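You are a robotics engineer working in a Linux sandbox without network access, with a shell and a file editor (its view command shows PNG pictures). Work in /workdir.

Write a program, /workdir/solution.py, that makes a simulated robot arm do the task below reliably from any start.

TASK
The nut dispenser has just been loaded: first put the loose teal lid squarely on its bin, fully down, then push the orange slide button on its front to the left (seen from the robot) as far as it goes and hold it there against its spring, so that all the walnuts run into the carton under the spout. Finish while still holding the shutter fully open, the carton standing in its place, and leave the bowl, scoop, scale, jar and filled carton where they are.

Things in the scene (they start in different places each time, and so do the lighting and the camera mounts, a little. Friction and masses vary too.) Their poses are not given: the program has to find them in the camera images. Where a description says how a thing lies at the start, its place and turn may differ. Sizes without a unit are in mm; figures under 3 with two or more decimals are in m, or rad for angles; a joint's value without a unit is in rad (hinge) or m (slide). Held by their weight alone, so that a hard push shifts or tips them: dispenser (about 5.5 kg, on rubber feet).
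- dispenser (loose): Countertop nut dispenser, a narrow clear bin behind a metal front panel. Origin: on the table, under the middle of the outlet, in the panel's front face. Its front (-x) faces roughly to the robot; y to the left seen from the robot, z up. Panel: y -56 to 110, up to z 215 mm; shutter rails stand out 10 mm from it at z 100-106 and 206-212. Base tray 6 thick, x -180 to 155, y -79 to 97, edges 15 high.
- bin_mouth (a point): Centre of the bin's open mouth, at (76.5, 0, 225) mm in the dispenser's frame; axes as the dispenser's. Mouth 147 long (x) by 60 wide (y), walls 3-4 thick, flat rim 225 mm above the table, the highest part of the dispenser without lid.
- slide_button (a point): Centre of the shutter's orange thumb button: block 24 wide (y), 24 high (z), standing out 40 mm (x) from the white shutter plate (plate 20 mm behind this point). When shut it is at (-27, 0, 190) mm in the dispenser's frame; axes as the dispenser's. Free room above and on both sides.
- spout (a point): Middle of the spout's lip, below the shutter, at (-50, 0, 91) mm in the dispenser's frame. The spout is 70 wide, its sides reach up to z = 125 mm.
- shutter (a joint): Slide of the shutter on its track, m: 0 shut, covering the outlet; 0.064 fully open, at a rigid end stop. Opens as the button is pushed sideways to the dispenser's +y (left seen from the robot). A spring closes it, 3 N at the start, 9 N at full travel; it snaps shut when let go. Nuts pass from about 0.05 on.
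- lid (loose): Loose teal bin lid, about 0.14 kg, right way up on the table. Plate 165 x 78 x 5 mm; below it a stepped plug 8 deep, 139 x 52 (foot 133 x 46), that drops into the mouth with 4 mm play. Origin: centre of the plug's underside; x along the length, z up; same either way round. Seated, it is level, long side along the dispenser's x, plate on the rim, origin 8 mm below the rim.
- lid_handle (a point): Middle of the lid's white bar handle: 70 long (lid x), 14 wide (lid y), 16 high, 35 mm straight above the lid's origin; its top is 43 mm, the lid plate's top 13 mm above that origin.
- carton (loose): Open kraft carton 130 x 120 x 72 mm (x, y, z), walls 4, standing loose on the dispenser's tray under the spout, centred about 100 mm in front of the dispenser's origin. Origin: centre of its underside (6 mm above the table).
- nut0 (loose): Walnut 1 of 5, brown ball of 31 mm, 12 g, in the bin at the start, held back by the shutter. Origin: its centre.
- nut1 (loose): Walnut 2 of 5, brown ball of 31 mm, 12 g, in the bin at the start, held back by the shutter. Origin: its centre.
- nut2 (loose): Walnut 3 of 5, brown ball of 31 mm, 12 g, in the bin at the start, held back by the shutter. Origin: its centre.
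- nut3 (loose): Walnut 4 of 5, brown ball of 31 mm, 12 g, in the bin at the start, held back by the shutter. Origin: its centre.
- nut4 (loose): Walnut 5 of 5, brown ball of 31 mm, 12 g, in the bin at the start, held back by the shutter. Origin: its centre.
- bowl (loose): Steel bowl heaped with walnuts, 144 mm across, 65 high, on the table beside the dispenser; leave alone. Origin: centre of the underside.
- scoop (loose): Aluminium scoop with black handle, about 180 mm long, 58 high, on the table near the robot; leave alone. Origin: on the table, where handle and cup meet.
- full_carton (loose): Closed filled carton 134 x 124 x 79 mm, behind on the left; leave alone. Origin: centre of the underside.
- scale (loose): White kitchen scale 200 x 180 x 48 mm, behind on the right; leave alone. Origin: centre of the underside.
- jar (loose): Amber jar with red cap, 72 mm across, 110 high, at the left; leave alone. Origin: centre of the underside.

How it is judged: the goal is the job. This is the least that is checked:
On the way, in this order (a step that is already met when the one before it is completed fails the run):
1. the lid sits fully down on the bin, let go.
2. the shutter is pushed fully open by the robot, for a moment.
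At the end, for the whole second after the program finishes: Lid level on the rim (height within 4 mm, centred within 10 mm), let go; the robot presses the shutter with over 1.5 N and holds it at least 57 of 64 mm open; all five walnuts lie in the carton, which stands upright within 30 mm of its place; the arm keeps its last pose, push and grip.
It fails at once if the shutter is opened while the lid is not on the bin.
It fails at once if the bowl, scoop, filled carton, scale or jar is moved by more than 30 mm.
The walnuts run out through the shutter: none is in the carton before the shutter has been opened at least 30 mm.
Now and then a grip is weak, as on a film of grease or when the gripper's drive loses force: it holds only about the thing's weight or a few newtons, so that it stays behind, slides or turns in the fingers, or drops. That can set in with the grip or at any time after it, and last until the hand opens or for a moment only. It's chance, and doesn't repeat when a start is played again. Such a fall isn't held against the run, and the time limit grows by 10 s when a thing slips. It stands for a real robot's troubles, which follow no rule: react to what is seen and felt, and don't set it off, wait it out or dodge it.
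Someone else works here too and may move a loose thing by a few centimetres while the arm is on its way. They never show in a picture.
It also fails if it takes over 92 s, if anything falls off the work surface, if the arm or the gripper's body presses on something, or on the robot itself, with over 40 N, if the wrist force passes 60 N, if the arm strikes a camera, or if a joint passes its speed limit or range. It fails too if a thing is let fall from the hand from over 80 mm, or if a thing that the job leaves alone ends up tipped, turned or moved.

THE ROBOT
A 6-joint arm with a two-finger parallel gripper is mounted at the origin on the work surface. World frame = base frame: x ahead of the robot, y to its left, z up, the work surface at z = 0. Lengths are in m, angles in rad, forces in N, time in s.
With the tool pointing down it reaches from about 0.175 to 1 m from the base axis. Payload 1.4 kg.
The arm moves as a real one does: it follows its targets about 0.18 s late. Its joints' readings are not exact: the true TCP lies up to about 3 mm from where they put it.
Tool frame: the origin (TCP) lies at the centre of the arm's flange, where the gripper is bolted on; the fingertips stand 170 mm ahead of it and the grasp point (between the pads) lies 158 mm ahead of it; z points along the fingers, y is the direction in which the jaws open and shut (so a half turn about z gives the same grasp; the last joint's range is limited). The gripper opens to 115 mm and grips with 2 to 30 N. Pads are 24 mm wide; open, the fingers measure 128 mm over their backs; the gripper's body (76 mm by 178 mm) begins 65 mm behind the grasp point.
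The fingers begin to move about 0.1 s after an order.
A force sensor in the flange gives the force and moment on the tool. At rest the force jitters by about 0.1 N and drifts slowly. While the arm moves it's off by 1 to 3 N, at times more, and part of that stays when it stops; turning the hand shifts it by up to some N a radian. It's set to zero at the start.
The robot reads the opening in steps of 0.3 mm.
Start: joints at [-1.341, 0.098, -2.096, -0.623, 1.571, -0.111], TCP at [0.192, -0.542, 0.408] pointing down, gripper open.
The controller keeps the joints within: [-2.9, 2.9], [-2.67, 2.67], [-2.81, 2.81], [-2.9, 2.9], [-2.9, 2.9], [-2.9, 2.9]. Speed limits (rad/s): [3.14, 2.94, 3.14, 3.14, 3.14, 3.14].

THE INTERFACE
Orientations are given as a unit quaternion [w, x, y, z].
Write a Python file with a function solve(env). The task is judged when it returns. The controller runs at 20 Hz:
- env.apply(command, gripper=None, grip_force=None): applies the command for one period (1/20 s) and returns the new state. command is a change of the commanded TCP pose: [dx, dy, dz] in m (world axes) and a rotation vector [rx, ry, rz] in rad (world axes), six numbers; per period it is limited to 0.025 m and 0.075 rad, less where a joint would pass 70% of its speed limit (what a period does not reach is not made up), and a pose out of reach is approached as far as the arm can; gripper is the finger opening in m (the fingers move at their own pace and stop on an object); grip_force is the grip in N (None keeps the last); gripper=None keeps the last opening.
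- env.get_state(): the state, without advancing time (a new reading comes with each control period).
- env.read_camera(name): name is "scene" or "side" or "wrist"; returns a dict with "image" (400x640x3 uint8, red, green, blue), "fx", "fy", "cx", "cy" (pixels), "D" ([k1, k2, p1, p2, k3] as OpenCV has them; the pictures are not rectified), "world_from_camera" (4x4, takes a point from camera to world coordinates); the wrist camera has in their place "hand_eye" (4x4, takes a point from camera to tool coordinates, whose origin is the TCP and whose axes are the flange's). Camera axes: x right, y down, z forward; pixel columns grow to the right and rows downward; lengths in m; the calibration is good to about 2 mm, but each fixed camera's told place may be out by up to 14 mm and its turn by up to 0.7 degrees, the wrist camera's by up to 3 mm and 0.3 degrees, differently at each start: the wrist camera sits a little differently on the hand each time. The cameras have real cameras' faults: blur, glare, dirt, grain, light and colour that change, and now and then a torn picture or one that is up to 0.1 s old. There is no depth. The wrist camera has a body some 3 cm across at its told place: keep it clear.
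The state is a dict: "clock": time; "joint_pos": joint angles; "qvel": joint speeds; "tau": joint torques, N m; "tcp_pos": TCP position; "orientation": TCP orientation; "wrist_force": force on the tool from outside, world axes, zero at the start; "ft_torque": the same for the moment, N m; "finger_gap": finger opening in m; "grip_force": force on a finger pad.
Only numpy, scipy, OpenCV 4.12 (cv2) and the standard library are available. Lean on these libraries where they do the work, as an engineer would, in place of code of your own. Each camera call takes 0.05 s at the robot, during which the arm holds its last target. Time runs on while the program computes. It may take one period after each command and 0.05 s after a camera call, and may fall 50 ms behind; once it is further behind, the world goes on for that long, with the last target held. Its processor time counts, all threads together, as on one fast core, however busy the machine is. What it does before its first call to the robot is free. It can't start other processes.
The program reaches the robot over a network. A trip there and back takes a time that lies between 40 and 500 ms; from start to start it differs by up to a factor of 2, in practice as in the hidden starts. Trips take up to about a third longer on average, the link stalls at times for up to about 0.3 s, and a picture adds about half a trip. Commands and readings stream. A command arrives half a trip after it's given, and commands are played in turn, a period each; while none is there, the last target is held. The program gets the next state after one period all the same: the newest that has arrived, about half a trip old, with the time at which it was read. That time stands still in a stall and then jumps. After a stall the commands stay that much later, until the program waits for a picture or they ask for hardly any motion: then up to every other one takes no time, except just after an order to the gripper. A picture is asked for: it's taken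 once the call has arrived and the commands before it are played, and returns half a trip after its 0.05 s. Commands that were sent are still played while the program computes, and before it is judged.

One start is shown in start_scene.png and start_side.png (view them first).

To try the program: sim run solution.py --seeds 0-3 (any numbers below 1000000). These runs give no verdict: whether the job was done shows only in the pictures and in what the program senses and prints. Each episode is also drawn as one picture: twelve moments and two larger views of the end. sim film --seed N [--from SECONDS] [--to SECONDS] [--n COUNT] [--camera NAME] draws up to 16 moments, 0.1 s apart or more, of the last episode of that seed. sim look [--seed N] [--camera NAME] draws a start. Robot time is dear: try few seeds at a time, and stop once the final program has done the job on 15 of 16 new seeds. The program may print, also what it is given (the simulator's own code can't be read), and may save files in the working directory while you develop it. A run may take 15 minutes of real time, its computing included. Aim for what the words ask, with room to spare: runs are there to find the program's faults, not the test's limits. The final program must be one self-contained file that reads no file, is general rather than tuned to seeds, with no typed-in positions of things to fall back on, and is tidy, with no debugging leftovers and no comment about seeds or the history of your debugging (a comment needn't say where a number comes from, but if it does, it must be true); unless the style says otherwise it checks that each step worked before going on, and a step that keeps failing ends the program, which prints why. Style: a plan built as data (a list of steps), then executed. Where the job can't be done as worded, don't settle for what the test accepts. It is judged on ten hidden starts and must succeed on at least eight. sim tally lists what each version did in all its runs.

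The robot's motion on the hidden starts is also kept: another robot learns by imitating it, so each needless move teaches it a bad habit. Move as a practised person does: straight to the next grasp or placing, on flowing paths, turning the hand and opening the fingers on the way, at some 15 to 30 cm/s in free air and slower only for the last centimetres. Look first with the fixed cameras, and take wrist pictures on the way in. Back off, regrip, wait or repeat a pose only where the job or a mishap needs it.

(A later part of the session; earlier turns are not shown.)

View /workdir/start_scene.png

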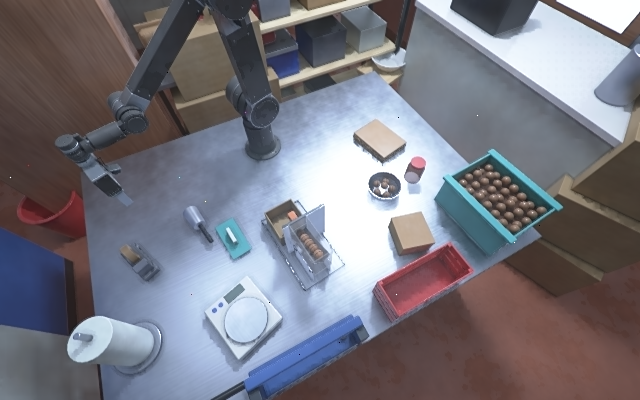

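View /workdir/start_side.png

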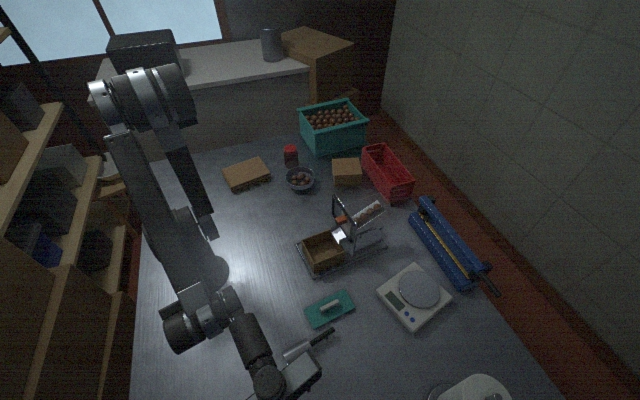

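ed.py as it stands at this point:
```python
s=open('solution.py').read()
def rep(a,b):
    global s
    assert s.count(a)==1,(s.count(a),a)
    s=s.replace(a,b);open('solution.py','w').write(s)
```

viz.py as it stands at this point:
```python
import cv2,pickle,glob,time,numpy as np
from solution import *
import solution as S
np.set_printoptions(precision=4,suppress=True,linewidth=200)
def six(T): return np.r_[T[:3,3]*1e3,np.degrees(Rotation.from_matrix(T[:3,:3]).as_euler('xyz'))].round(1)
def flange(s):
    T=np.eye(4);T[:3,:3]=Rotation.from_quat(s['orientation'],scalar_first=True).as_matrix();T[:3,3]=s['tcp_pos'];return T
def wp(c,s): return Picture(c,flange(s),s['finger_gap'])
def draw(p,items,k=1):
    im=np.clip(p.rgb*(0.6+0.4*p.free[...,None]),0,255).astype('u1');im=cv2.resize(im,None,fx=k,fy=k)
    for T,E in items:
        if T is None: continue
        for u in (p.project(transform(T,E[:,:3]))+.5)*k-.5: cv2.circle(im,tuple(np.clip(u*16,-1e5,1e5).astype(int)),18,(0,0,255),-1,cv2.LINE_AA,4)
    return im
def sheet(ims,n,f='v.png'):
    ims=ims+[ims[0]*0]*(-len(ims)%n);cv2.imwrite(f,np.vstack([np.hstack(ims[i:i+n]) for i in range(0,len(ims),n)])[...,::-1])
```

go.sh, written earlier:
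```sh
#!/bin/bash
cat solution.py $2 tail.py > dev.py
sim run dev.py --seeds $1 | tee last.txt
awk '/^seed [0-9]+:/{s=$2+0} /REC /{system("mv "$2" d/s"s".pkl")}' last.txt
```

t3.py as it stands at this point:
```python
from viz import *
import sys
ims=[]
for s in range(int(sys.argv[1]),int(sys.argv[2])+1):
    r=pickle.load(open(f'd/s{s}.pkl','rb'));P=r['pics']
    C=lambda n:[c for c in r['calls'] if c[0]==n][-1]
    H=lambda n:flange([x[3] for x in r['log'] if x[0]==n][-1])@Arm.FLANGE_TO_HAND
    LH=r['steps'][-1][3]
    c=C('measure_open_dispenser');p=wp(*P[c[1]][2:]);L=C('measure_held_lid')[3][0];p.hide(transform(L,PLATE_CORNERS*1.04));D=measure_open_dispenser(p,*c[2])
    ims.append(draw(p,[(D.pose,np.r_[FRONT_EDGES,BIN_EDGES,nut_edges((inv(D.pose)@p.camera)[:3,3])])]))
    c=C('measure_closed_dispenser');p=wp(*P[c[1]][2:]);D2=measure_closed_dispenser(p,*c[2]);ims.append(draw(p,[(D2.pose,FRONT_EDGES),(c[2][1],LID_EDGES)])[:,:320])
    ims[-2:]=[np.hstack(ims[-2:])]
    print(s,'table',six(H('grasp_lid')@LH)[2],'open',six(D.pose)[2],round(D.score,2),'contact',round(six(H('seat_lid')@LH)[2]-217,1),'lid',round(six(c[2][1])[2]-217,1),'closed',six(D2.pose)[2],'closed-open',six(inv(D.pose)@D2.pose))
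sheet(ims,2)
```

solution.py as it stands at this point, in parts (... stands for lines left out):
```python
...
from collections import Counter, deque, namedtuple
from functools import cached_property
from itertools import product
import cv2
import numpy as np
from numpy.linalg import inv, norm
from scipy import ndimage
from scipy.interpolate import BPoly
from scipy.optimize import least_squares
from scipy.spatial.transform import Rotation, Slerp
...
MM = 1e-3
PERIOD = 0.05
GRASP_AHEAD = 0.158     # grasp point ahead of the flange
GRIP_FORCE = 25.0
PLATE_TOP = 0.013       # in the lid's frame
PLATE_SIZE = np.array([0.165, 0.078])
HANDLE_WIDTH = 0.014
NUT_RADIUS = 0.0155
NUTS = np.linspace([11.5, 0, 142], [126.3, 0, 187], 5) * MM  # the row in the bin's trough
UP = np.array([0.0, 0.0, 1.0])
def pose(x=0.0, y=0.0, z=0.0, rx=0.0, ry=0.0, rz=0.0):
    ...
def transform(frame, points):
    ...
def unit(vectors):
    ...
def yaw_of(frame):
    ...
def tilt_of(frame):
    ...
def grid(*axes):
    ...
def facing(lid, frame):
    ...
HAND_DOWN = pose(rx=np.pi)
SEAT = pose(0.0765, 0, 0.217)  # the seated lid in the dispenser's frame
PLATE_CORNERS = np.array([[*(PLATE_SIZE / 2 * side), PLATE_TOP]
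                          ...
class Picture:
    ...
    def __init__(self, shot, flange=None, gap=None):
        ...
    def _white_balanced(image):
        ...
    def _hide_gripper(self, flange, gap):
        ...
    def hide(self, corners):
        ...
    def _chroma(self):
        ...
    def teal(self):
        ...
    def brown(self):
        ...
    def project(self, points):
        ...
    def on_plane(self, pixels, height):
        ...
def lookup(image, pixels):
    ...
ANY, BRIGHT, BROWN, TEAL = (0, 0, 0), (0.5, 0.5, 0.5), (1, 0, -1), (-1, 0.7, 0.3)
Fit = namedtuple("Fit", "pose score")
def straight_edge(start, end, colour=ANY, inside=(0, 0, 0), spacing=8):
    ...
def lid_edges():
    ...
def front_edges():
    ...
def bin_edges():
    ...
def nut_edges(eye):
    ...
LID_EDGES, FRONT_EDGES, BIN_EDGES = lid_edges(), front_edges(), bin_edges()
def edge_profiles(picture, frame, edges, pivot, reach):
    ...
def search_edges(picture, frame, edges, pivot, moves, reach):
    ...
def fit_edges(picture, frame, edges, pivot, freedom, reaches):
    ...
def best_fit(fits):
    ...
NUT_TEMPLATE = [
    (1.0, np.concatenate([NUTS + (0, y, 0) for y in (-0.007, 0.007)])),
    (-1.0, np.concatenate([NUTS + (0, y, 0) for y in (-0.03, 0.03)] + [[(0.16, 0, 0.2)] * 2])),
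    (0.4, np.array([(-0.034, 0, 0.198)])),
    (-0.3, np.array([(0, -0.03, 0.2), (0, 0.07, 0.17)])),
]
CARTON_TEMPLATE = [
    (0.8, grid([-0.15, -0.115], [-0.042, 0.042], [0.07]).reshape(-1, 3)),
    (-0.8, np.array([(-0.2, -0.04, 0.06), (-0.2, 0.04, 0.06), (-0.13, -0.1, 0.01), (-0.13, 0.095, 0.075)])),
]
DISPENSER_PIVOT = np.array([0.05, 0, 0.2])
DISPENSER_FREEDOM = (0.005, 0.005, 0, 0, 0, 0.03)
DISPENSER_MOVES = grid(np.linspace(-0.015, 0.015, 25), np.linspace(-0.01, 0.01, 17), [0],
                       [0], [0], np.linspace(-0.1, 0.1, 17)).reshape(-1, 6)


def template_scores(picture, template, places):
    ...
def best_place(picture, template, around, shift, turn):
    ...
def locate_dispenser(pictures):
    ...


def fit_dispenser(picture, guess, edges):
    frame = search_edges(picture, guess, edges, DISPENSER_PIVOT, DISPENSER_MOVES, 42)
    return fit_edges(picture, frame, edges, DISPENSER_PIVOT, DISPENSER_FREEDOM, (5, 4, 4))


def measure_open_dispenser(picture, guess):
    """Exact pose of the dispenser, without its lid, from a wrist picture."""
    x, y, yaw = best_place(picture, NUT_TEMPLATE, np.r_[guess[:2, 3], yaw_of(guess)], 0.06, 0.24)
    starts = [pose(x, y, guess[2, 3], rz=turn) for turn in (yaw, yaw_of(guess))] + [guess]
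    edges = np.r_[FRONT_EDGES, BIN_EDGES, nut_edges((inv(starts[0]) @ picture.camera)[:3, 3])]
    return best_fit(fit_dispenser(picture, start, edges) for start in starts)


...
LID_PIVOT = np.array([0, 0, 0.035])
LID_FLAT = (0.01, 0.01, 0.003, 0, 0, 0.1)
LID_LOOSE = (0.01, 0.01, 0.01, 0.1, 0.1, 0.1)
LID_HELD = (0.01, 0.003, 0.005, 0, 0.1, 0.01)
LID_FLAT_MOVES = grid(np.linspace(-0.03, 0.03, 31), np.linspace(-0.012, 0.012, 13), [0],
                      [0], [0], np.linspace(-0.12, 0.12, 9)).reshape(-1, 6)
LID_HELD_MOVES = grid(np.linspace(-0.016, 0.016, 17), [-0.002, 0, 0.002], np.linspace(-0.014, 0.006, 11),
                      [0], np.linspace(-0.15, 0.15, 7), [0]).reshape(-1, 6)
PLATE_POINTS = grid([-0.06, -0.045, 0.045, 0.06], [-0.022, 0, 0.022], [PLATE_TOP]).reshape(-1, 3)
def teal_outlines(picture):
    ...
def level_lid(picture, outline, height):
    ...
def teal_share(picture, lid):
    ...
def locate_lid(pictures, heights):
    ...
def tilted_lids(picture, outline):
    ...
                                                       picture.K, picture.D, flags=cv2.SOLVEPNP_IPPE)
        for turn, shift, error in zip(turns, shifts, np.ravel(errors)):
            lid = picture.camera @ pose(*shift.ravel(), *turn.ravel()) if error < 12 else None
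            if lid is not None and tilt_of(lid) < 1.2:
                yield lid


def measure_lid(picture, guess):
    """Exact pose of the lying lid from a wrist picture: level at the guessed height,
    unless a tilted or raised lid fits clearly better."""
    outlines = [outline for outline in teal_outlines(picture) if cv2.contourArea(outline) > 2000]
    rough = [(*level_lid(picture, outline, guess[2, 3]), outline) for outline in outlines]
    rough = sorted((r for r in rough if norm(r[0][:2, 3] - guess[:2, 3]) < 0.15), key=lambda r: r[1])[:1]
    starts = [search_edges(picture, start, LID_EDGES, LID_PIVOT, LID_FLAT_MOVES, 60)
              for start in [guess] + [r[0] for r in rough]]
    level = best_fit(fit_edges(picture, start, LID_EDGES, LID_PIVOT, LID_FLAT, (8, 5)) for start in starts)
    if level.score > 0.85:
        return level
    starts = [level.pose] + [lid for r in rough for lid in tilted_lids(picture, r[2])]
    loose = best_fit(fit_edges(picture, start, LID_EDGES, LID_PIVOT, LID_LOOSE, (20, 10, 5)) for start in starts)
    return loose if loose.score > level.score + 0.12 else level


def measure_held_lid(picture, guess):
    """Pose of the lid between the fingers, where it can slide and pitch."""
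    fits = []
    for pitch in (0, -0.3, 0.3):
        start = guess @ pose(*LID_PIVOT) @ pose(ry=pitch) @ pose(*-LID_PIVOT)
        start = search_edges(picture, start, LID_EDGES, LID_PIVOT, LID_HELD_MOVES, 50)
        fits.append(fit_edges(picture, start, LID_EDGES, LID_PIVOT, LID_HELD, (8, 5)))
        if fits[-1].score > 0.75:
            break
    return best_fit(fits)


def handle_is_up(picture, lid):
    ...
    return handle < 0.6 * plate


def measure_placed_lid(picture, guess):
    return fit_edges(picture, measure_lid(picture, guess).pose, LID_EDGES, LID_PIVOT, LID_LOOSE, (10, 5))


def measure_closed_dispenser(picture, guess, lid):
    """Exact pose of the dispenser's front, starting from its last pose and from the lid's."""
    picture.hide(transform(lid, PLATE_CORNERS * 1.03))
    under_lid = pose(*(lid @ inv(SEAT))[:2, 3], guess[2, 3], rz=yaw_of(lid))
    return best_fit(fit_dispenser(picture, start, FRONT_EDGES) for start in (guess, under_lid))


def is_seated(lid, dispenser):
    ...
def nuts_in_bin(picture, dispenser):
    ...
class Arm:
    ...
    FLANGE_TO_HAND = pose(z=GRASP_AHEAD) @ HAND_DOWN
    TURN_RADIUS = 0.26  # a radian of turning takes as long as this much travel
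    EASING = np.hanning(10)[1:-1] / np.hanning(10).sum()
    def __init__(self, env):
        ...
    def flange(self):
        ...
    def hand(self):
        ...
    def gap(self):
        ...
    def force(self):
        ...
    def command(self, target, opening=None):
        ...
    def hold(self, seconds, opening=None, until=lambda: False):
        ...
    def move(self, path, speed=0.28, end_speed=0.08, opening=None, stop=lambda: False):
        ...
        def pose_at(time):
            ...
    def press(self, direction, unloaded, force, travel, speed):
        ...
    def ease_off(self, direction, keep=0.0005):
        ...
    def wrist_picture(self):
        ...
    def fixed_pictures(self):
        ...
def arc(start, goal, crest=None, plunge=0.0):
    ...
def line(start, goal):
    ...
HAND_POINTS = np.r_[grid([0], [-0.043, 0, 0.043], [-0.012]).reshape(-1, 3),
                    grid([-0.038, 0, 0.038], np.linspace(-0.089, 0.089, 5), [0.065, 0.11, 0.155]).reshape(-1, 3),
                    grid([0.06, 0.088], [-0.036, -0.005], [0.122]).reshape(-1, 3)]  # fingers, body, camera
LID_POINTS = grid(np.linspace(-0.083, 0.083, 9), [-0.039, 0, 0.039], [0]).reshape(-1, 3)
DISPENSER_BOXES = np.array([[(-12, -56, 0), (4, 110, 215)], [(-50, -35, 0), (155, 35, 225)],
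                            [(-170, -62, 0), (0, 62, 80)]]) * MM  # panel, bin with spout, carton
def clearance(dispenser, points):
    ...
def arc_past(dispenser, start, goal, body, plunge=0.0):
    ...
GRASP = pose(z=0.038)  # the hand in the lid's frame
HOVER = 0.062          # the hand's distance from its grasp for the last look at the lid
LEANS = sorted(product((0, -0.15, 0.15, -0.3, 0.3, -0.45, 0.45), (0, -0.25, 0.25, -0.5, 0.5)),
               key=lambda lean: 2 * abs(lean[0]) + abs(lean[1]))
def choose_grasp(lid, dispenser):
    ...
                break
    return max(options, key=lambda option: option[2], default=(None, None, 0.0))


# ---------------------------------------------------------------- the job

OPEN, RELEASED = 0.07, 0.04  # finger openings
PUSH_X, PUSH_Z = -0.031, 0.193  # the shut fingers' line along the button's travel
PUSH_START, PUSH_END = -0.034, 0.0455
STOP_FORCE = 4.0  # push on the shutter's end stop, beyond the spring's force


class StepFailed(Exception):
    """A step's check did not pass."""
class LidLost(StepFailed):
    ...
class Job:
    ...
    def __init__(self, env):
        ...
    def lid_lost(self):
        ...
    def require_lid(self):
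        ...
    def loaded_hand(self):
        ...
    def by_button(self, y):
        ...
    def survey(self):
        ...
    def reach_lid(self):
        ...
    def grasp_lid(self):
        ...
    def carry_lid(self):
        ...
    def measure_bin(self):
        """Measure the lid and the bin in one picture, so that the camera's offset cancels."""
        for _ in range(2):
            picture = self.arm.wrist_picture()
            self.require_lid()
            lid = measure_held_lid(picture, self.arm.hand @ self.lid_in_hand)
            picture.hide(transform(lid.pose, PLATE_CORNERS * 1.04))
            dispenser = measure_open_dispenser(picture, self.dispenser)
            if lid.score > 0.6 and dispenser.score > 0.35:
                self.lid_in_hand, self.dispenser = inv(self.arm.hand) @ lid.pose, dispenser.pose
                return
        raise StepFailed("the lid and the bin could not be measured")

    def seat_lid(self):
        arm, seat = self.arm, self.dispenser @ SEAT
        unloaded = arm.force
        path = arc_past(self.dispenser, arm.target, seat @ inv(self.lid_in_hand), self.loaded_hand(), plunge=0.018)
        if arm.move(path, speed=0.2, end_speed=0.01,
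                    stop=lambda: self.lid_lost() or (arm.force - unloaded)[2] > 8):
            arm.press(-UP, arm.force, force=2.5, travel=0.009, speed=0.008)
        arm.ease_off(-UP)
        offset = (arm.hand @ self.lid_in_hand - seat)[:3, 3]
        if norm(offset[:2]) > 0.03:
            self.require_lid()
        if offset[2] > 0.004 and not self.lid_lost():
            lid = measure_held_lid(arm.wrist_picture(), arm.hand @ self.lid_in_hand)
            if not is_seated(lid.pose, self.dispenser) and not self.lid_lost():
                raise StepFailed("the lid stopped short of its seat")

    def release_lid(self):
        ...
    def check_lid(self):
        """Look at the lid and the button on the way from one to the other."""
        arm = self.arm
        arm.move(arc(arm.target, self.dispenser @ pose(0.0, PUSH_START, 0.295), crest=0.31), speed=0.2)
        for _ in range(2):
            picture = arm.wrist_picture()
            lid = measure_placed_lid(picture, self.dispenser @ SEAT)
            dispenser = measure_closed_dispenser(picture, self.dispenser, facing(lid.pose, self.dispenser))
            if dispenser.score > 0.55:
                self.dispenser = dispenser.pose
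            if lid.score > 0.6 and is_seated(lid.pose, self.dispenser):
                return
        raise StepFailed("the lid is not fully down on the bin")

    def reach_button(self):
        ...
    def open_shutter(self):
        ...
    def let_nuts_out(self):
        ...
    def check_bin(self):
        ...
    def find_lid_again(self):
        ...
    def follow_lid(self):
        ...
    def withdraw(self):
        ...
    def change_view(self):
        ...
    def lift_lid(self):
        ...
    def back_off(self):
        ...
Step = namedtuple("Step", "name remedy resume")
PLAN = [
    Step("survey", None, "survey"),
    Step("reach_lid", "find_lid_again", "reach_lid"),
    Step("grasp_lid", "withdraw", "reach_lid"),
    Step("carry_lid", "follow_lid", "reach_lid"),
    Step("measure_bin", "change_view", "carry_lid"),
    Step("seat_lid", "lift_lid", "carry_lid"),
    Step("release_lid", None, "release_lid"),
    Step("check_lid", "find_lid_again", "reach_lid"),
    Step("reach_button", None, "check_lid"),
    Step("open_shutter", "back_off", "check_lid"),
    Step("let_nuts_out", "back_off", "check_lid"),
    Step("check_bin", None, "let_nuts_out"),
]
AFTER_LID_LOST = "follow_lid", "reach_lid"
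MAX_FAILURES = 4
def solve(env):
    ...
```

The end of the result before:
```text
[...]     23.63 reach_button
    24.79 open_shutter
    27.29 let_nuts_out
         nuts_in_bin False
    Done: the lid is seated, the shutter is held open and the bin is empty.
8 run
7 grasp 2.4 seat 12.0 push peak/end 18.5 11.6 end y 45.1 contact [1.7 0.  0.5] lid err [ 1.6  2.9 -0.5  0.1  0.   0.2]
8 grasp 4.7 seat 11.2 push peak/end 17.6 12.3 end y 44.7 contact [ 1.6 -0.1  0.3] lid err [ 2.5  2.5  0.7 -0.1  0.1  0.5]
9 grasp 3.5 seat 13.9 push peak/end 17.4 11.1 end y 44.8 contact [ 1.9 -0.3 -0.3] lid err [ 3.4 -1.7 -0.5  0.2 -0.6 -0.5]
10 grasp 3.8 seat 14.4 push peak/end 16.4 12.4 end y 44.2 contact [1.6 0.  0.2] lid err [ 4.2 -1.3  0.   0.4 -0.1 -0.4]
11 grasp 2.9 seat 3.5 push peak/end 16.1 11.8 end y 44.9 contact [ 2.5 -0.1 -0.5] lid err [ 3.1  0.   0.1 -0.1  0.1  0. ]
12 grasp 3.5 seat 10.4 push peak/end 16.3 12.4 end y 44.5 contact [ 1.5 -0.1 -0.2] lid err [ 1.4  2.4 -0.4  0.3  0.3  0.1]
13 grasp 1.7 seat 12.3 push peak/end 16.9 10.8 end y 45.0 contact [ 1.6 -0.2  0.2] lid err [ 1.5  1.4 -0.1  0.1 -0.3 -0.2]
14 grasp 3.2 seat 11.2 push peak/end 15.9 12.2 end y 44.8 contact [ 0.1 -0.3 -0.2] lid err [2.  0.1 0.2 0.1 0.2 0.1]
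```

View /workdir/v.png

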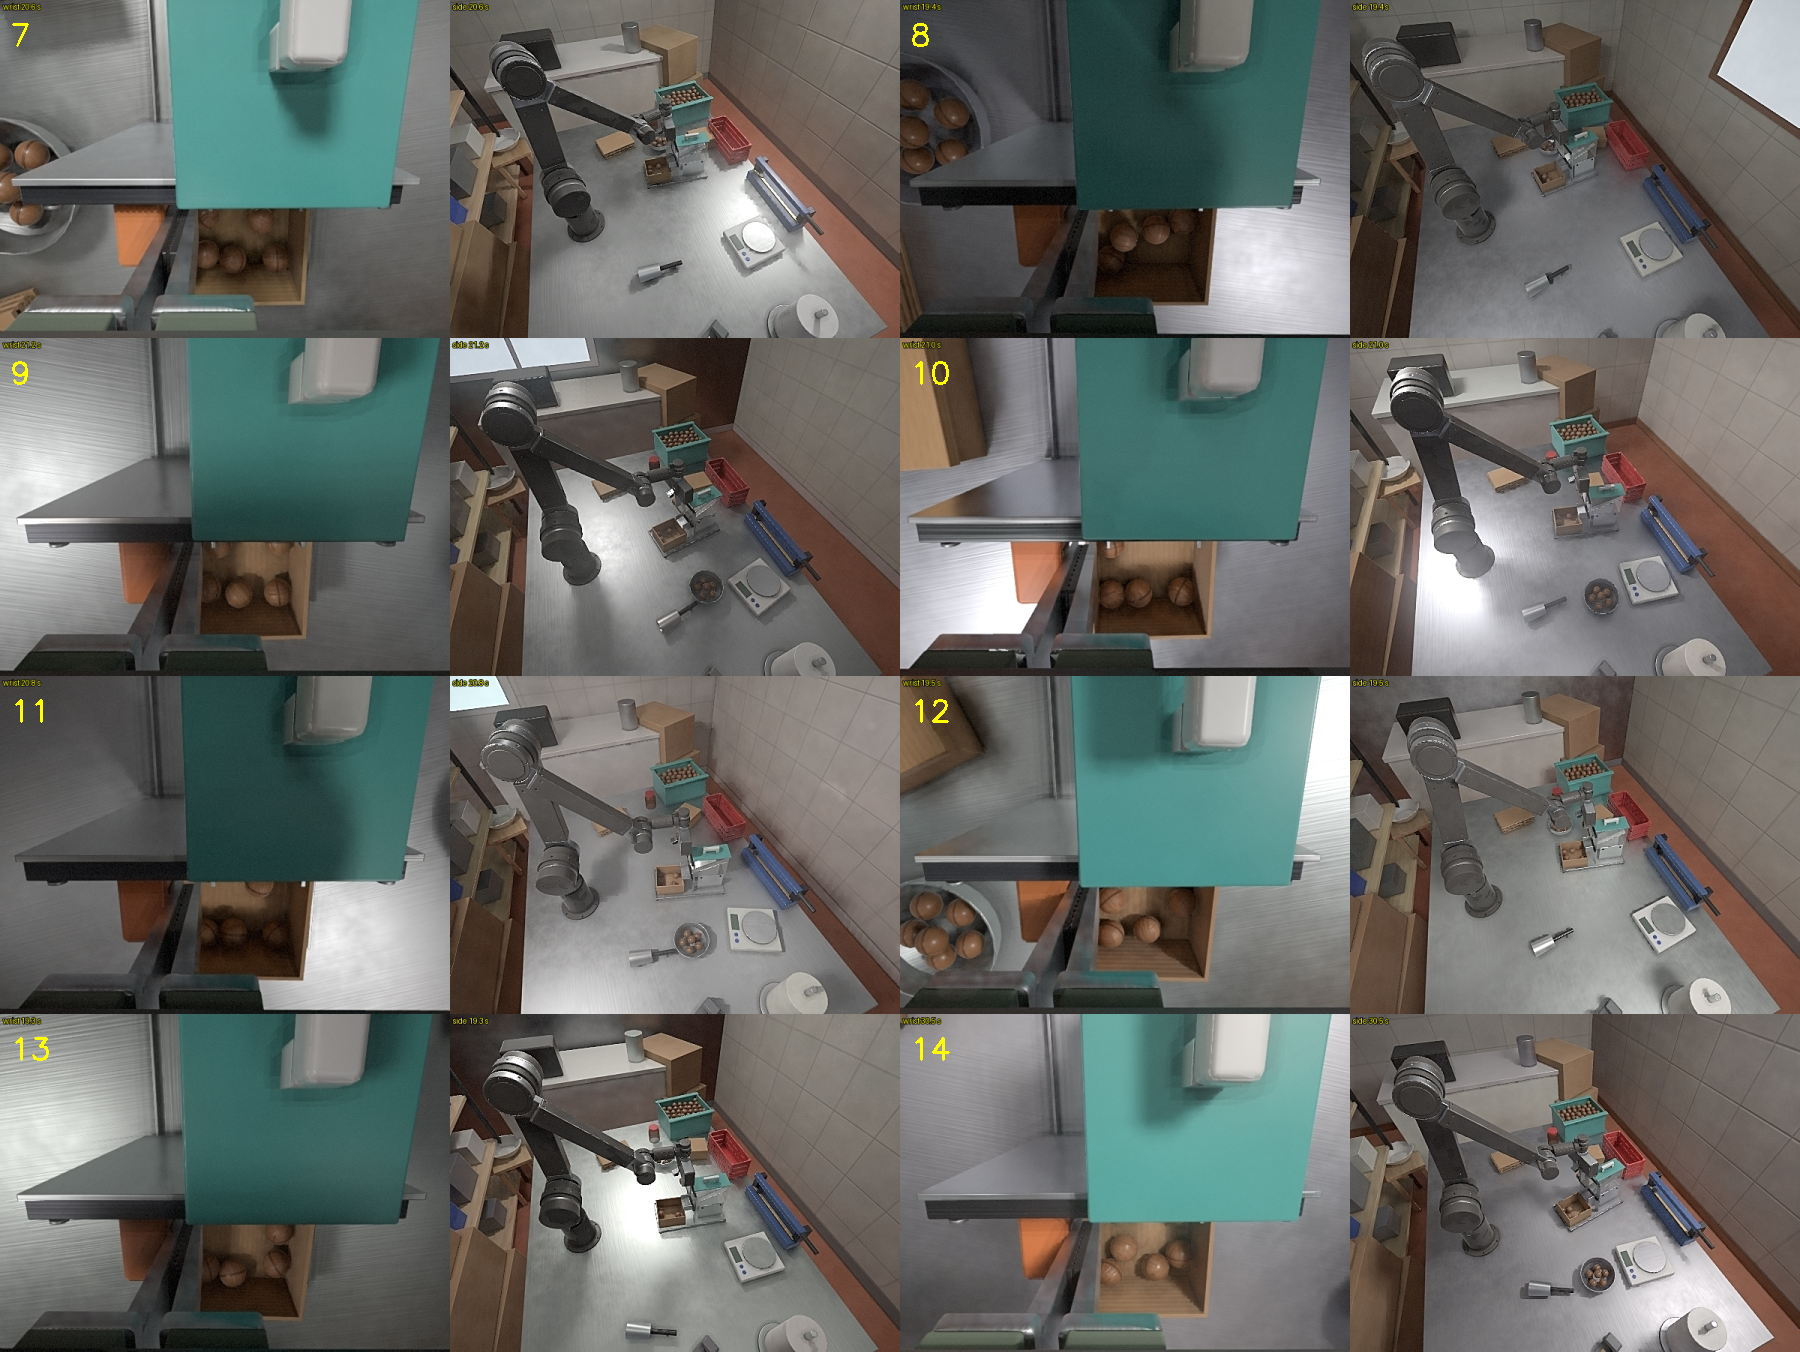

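```bash
cd /workdir; python3 - <<'E'
from ed import rep
rep('''    frame = search_edges(picture, guess, edges, DISPENSER_PIVOT, DISPENSER_MOVES, 42)
    return fit_edges(picture, frame, edges, DISPENSER_PIVOT, DISPENSER_FREEDOM, (5, 4, 4))
''','''    starts = guess, search_edges(picture, guess, edges, DISPENSER_PIVOT, DISPENSER_MOVES, 42)
    return best_fit(fit_edges(picture, start, edges, DISPENSER_PIVOT, DISPENSER_FREEDOM, (5, 4, 4))
                    for start in starts)
''')
rep("dispenser.score > 0.55","dispenser.score > 0.7")
E
cat > t5.py <<'E'
from viz import *
import sys
for s in range(int(sys.argv[1]),int(sys.argv[2])+1):
    r=pickle.load(open(f'd/s{s}.pkl','rb'));P=r['pics']
    C=lambda n:[c for c in r['calls'] if c[0]==n][0]
    o=[]
    for dz in (0,.001,.002,.003):
        c=C('measure_open_dispenser');p=wp(*P[c[1]][2:]);L=C('measure_held_lid')[3][0];p.hide(transform(L,PLATE_CORNERS*1.04));g=c[2][0].copy();g[2,3]=C('measure_lid')[3][0][2,3]+dz
        D=measure_open_dispenser(p,g);side=np.sign((inv(g)@L)[1,3])
        c=C('measure_closed_dispenser');p=wp(*P[c[1]][2:]);D2=measure_closed_dispenser(p,D.pose,c[2][1])
        o.append(f"{D.score:.2f} {D2.score:.2f} {str(six(inv(D.pose)@D2.pose)[:2]):12}")
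    print(s,side,*o,sep=' | ')
E
OMP_NUM_THREADS=1 python3 t5.py 3 14
```

```text
3 | 1.0 | 0.54 0.92 [-2.1  1.5]  | 0.51 0.87 [-1.6  0.8]  | 0.55 0.80 [-3.1 -0. ]  | 0.54 0.77 [-3.8 -0.5] 
4 | 1.0 | 0.67 0.95 [-2.5  0.5]  | 0.61 0.93 [-2.4 -0.1]  | 0.55 0.87 [-2.5 -0.7]  | 0.55 0.87 [-2.8 -1.5] 
5 | -1.0 | 0.53 0.89 [-1.1 -0.4]  | 0.55 0.87 [-0.6 -0.1]  | 0.59 0.85 [-0.4  0.5]  | 0.61 0.84 [-0.2  0.4] 
6 | -1.0 | 0.47 0.78 [-0.4 -3.9]  | 0.56 0.84 [-0.  -3.6]  | 0.58 0.87 [ 0.2 -3.1]  | 0.56 0.87 [ 0.4 -2.6] 
7 | -1.0 | 0.60 1.00 [-0.1 -1. ]  | 0.65 1.00 [ 0.1 -0.9]  | 0.64 0.98 [ 0.4 -0.4]  | 0.66 0.93 [0.7 0.1]   
8 | -1.0 | 0.50 0.93 [-0.1 -1.4]  | 0.53 0.95 [-0.3 -0.9]  | 0.60 0.97 [-0.1 -0.4]  | 0.58 0.93 [ 0.  -0.1] 
9 | 1.0 | 0.56 0.92 [-1.9  1.8]  | 0.60 0.89 [-1.8  1.3]  | 0.61 0.87 [-1.7  0.7]  | 0.56 0.81 [-1.7  0.1] 
10 | 1.0 | 0.59 0.98 [-3.   2.3]  | 0.71 0.92 [-3.4  1.7]  | 0.75 0.89 [-3.3  1. ]  | 0.76 0.89 [-3.1  0.2] 
11 | 1.0 | 0.55 0.89 [-1.5  0.7]  | 0.57 0.87 [-1.6  0.2]  | 0.57 0.87 [-1.6 -0.3]  | 0.56 0.85 [-1.6 -0.8] 
12 | -1.0 | 0.51 0.85 [ 0.2 -1.3]  | 0.53 0.85 [ 0.  -0.9]  | 0.52 0.85 [ 0.2 -0.5]  | 0.52 0.85 [ 0.4 -0. ] 
13 | -1.0 | 0.56 0.92 [ 0.5 -0.9]  | 0.53 0.90 [ 0.4 -0.3]  | 0.52 0.87 [0.1 0.3]    | 0.51 0.80 [-0.2  1. ] 
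14 | 1.0 | 0.64 0.84 [-1.5  1.2]  | 0.64 0.85 [-1.6  0.5]  | 0.63 0.85 [-1.6 -0.2]  | 0.61 0.87 [-2.7 -0.8]
```

```bash
cd /workdir; python3 - <<'E'
from ed import rep
rep('''    return best_fit(fit_dispenser(picture, start, edges) for start in starts)
''','''    edges[:, 2] += SIDE_VIEW_RISE
    return best_fit(fit_dispenser(picture, start, edges) for start in starts)
''')
rep("DISPENSER_PIVOT = ","SIDE_VIEW_RISE = 0.0015  # the edges look this much higher from beside the bin\nDISPENSER_PIVOT = ")
rep('''        path = arc_past(self.dispenser, arm.target, seat @ inv(self.lid_in_hand), self.loaded_hand(), plunge=0.018)
''','''        goal = seat @ pose(x=-PRESS_DRIFT) @ inv(self.lid_in_hand)
        path = arc_past(self.dispenser, arm.target, goal, self.loaded_hand(), plunge=0.018)
''')
rep("PUSH_X, PUSH_Z = ","PRESS_DRIFT = 0.001  # pressing down nudges the hand away from the robot\nPUSH_X, PUSH_Z = ")
E
cat > inj.sh <<'E'
#!/bin/bash
# seed step tick
cat > inj.py <<P

_s0=solve
def solve(env):
    st=dict(n=None)
    f0=Job.$2
    def f(self):
        if st['n'] is None: st['n']=0
        return f0(self)
    Job.$2=f
    class E:
        get_state=staticmethod(env.get_state);read_camera=staticmethod(env.read_camera)
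        def apply(s,c,gripper=None,grip_force=None):
            k=-1
            if st['n'] is not None:
                st['n']+=1;k=st['n']-$3
                if k==0: gripper=0.022
                if k==4: gripper=0.0
            return env.apply(c,gripper=gripper,grip_force=grip_force)
    _s0(E())
P
./go.sh $1 inj.py | grep -v -e REC -e printed -e '^1 run'
E
chmod +x inj.sh; ./inj.sh 15 carry_lid 2; ./inj.sh 16 carry_lid 30;  ./inj.sh 17 seat_lid 2
```

```text
seed 15: ran (24.63 s, 0.24 s of it while the program computed)
  peaks (forces smoothed over 0.04 s; joint_speed as a share of its limit): {'wrist_N': 20.56, 'joint_speed': 0.39}
    0.0 survey
         locate_dispenser [565.  164.3   0.    0.    0.  -14.5] 1.11
         locate_lid [ 508.1 -249.9    0.     0.     0.    24.6] 1.97
    0.68 reach_lid
         measure_lid [ 506.4 -240.6   -0.8    0.     0.    25.3] 0.95
    3.83 grasp_lid
    5.67 carry_lid
    carry_lid: the lid slipped out of the fingers
    6.53 follow_lid
    6.53 reach_lid
         measure_lid [ 504.8 -237.6   -0.9    0.     0.    25.3] 0.95
    8.43 grasp_lid
    10.22 carry_lid
    12.32 measure_bin
         measure_held_lid [601.2  23.3 266.7  -0.    0.  -14.6] 0.97
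         measure_open_dispenser [560.5 175.8  -0.8   0.    0.  -14. ] 0.59
    13.23 seat_lid
    15.62 release_lid
    16.03 check_lid
         measure_lid [635.3 158.  216.2   0.    0.  -14.2] 0.97
         measure_placed_lid [635.4 158.2 215.8   0.2   0.6 -14. ] 0.97
         measure_closed_dispenser [560.5 175.2  -0.8   0.    0.  -14.1] 0.88
    17.74 reach_button
    18.88 open_shutter
    21.29 let_nuts_out
         nuts_in_bin False
    Done: the lid is seated, the shutter is held open and the bin is empty.
seed 15 drawn, picture: /workdir/pics/film_19_15.png
seed 16: ran (45.6 s, 0.33 s of it while the program computed)
  peaks (forces smoothed over 0.04 s; joint_speed as a share of its limit): {'wrist_N': 37.78, 'joint_speed': 0.46}; upsets: ['lid was moved 20 mm at 3.4 s']
    0.0 survey
         locate_dispenser [565.   13.    0.    0.    0.   -2.9] 1.03
         locate_lid [404.9 290.5   0.    0.    0.    5.9] 1.88
    0.52 reach_lid
         measure_lid [399.3 280.2  -0.4   0.    0.    5.3] 1.0
    4.77 grasp_lid
    6.57 carry_lid
    carry_lid: the lid slipped out of the fingers
    8.77 follow_lid
    8.77 find_lid_again
         locate_lid [594.  142.2   0.    0.    0.  149. ] 0.76
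    9.62 reach_lid
         measure_lid [596.1 136.4  29.6  60.2  -0.9 148.9] 0.93
    12.18 grasp_lid
    grasp_lid: the hand met something
    12.93 withdraw
    14.02 reach_lid
         measure_lid [592.2 134.3 -33.1  22.8  -0.1 -33.5] 0.87
         measure_lid [591.4 137.7  33.5  62.5   0.2 146.3] 0.88
    17.02 grasp_lid
    grasp_lid: the hand met something
    17.71 withdraw
    18.82 reach_lid
         measure_lid [599.  150.1  18.3  -0.3  10.1 147.5] 0.84
         measure_lid [599.  150.1  18.2  -0.3  10.  147.5] 0.84
    reach_lid: no lid with its handle up lies under the hand
    21.55 find_lid_again
         locate_lid [579.8 150.1   0.    0.    0.  143.4] 0.67
    24.27 reach_lid
         measure_lid [587.4 127.3 -11.6   0.    0.  143.3] 0.38
         measure_lid [586.9 127.7  -9.9   0.    0.  143.3] 0.37
    reach_lid: no lid with its handle up lies under the hand
    27.51 find_lid_again
         locate_lid [588.4 145.7   0.    0.    0.  143.2] 0.66
    30.14 reach_lid
         measure_lid [586.8 137.7  30.5  58.2   0.6 143.4] 0.82
    31.69 grasp_lid
    grasp_lid: the hand met something
    34.44 withdraw
    35.54 reach_lid
         measure_lid [593.9 157.8  32.    0.    0.  146.3] 0.66
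         measure_lid [594.  157.8  31.9   0.    0.  146.2] 0.7
    reach_lid: no lid with its handle up lies under the hand
    38.19 find_lid_again
         locate_lid [580.1 154.5   0.    0.    0.  145.7] 1.55
    40.93 reach_lid
         measure_lid [589.8 142.5 -46.8  -0.4  -1.8 146. ] 0.74
         measure_lid [589.7 142.5 -47.1  -0.5  -2.5 145.9] 0.78
    reach_lid: no lid with its handle up lies under the hand
    Giving up: reach_lid failed 4 times.
seed 16 drawn, picture: /workdir/pics/film_20_16.png
seed 17: ran (26.39 s, 0.38 s of it while the program computed)
  peaks (forces smoothed over 0.04 s; joint_speed as a share of its limit): {'wrist_N': 3.3, 'joint_speed': 0.32}
    0.0 survey
         locate_dispenser [553.3 -18.    0.    0.    0.   -5.2] 0.91
         locate_lid [402.9 250.1   0.    0.    0.   18.3] 1.85
    0.49 reach_lid
         measure_lid [388.7 254.6  -0.5   0.    0.   20.4] 0.99
    4.63 grasp_lid
    6.43 carry_lid
    8.63 measure_bin
         measure_held_lid [634.3 106.4 267.8   0.    0.5  -5.3] 0.91
         measure_open_dispenser [551.7 -17.4  -0.5   0.    0.   -4.1] 0.69
    9.2 seat_lid
    seat_lid: the lid slipped out of the fingers
    10.05 follow_lid
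    10.05 find_lid_again
         locate_lid [538.6 160.7   0.    0.    0.  153.9] 1.71
    11.09 reach_lid
         measure_lid [534.5 168.4  20.3  41.9  -0.2 -27.1] 0.78
         measure_lid [534.6 168.2  20.4  42.4  -0.4 -26.8] 0.75
    reach_lid: no lid with its handle up lies under the hand
    13.41 find_lid_again
         locate_lid [524.8 165.4   0.    0.    0.  154.1] 1.98
    15.49 reach_lid
         measure_lid [534.5 168.2  19.3  41.6   0.1 -27.1] 0.77
         measure_lid [534.7 168.3  19.5  41.5   0.1 -27.1] 0.82
    reach_lid: no lid with its handle up lies under the hand
    17.31 find_lid_again
         locate_lid [526.5 165.8   0.    0.    0.  153.3] 2.01
    19.31 reach_lid
         measure_lid [534.6 168.2  19.2  41.5   0.2 -27.1] 0.82
         measure_lid [534.8 168.3  19.7  41.4   0.2 -27.1] 0.78
    reach_lid: no lid with its handle up lies under the hand
    21.19 find_lid_again
         locate_lid [526.1 166.4   0.    0.    0.  152.9] 2.01
    23.1 reach_lid
         measure_lid [534.5 168.3  19.3  41.6   0.1 -27.1] 0.82
         measure_lid [534.7 168.3  19.6  41.6   0.1 -27.2] 0.83
    reach_lid: no lid with its handle up lies under the hand
    Giving up: reach_lid failed 4 times.
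seed 17 drawn, picture: /workdir/pics/film_21_17.png
```

View /workdir/pics/film_20_16.png

View /workdir/pics/film_21_17.png

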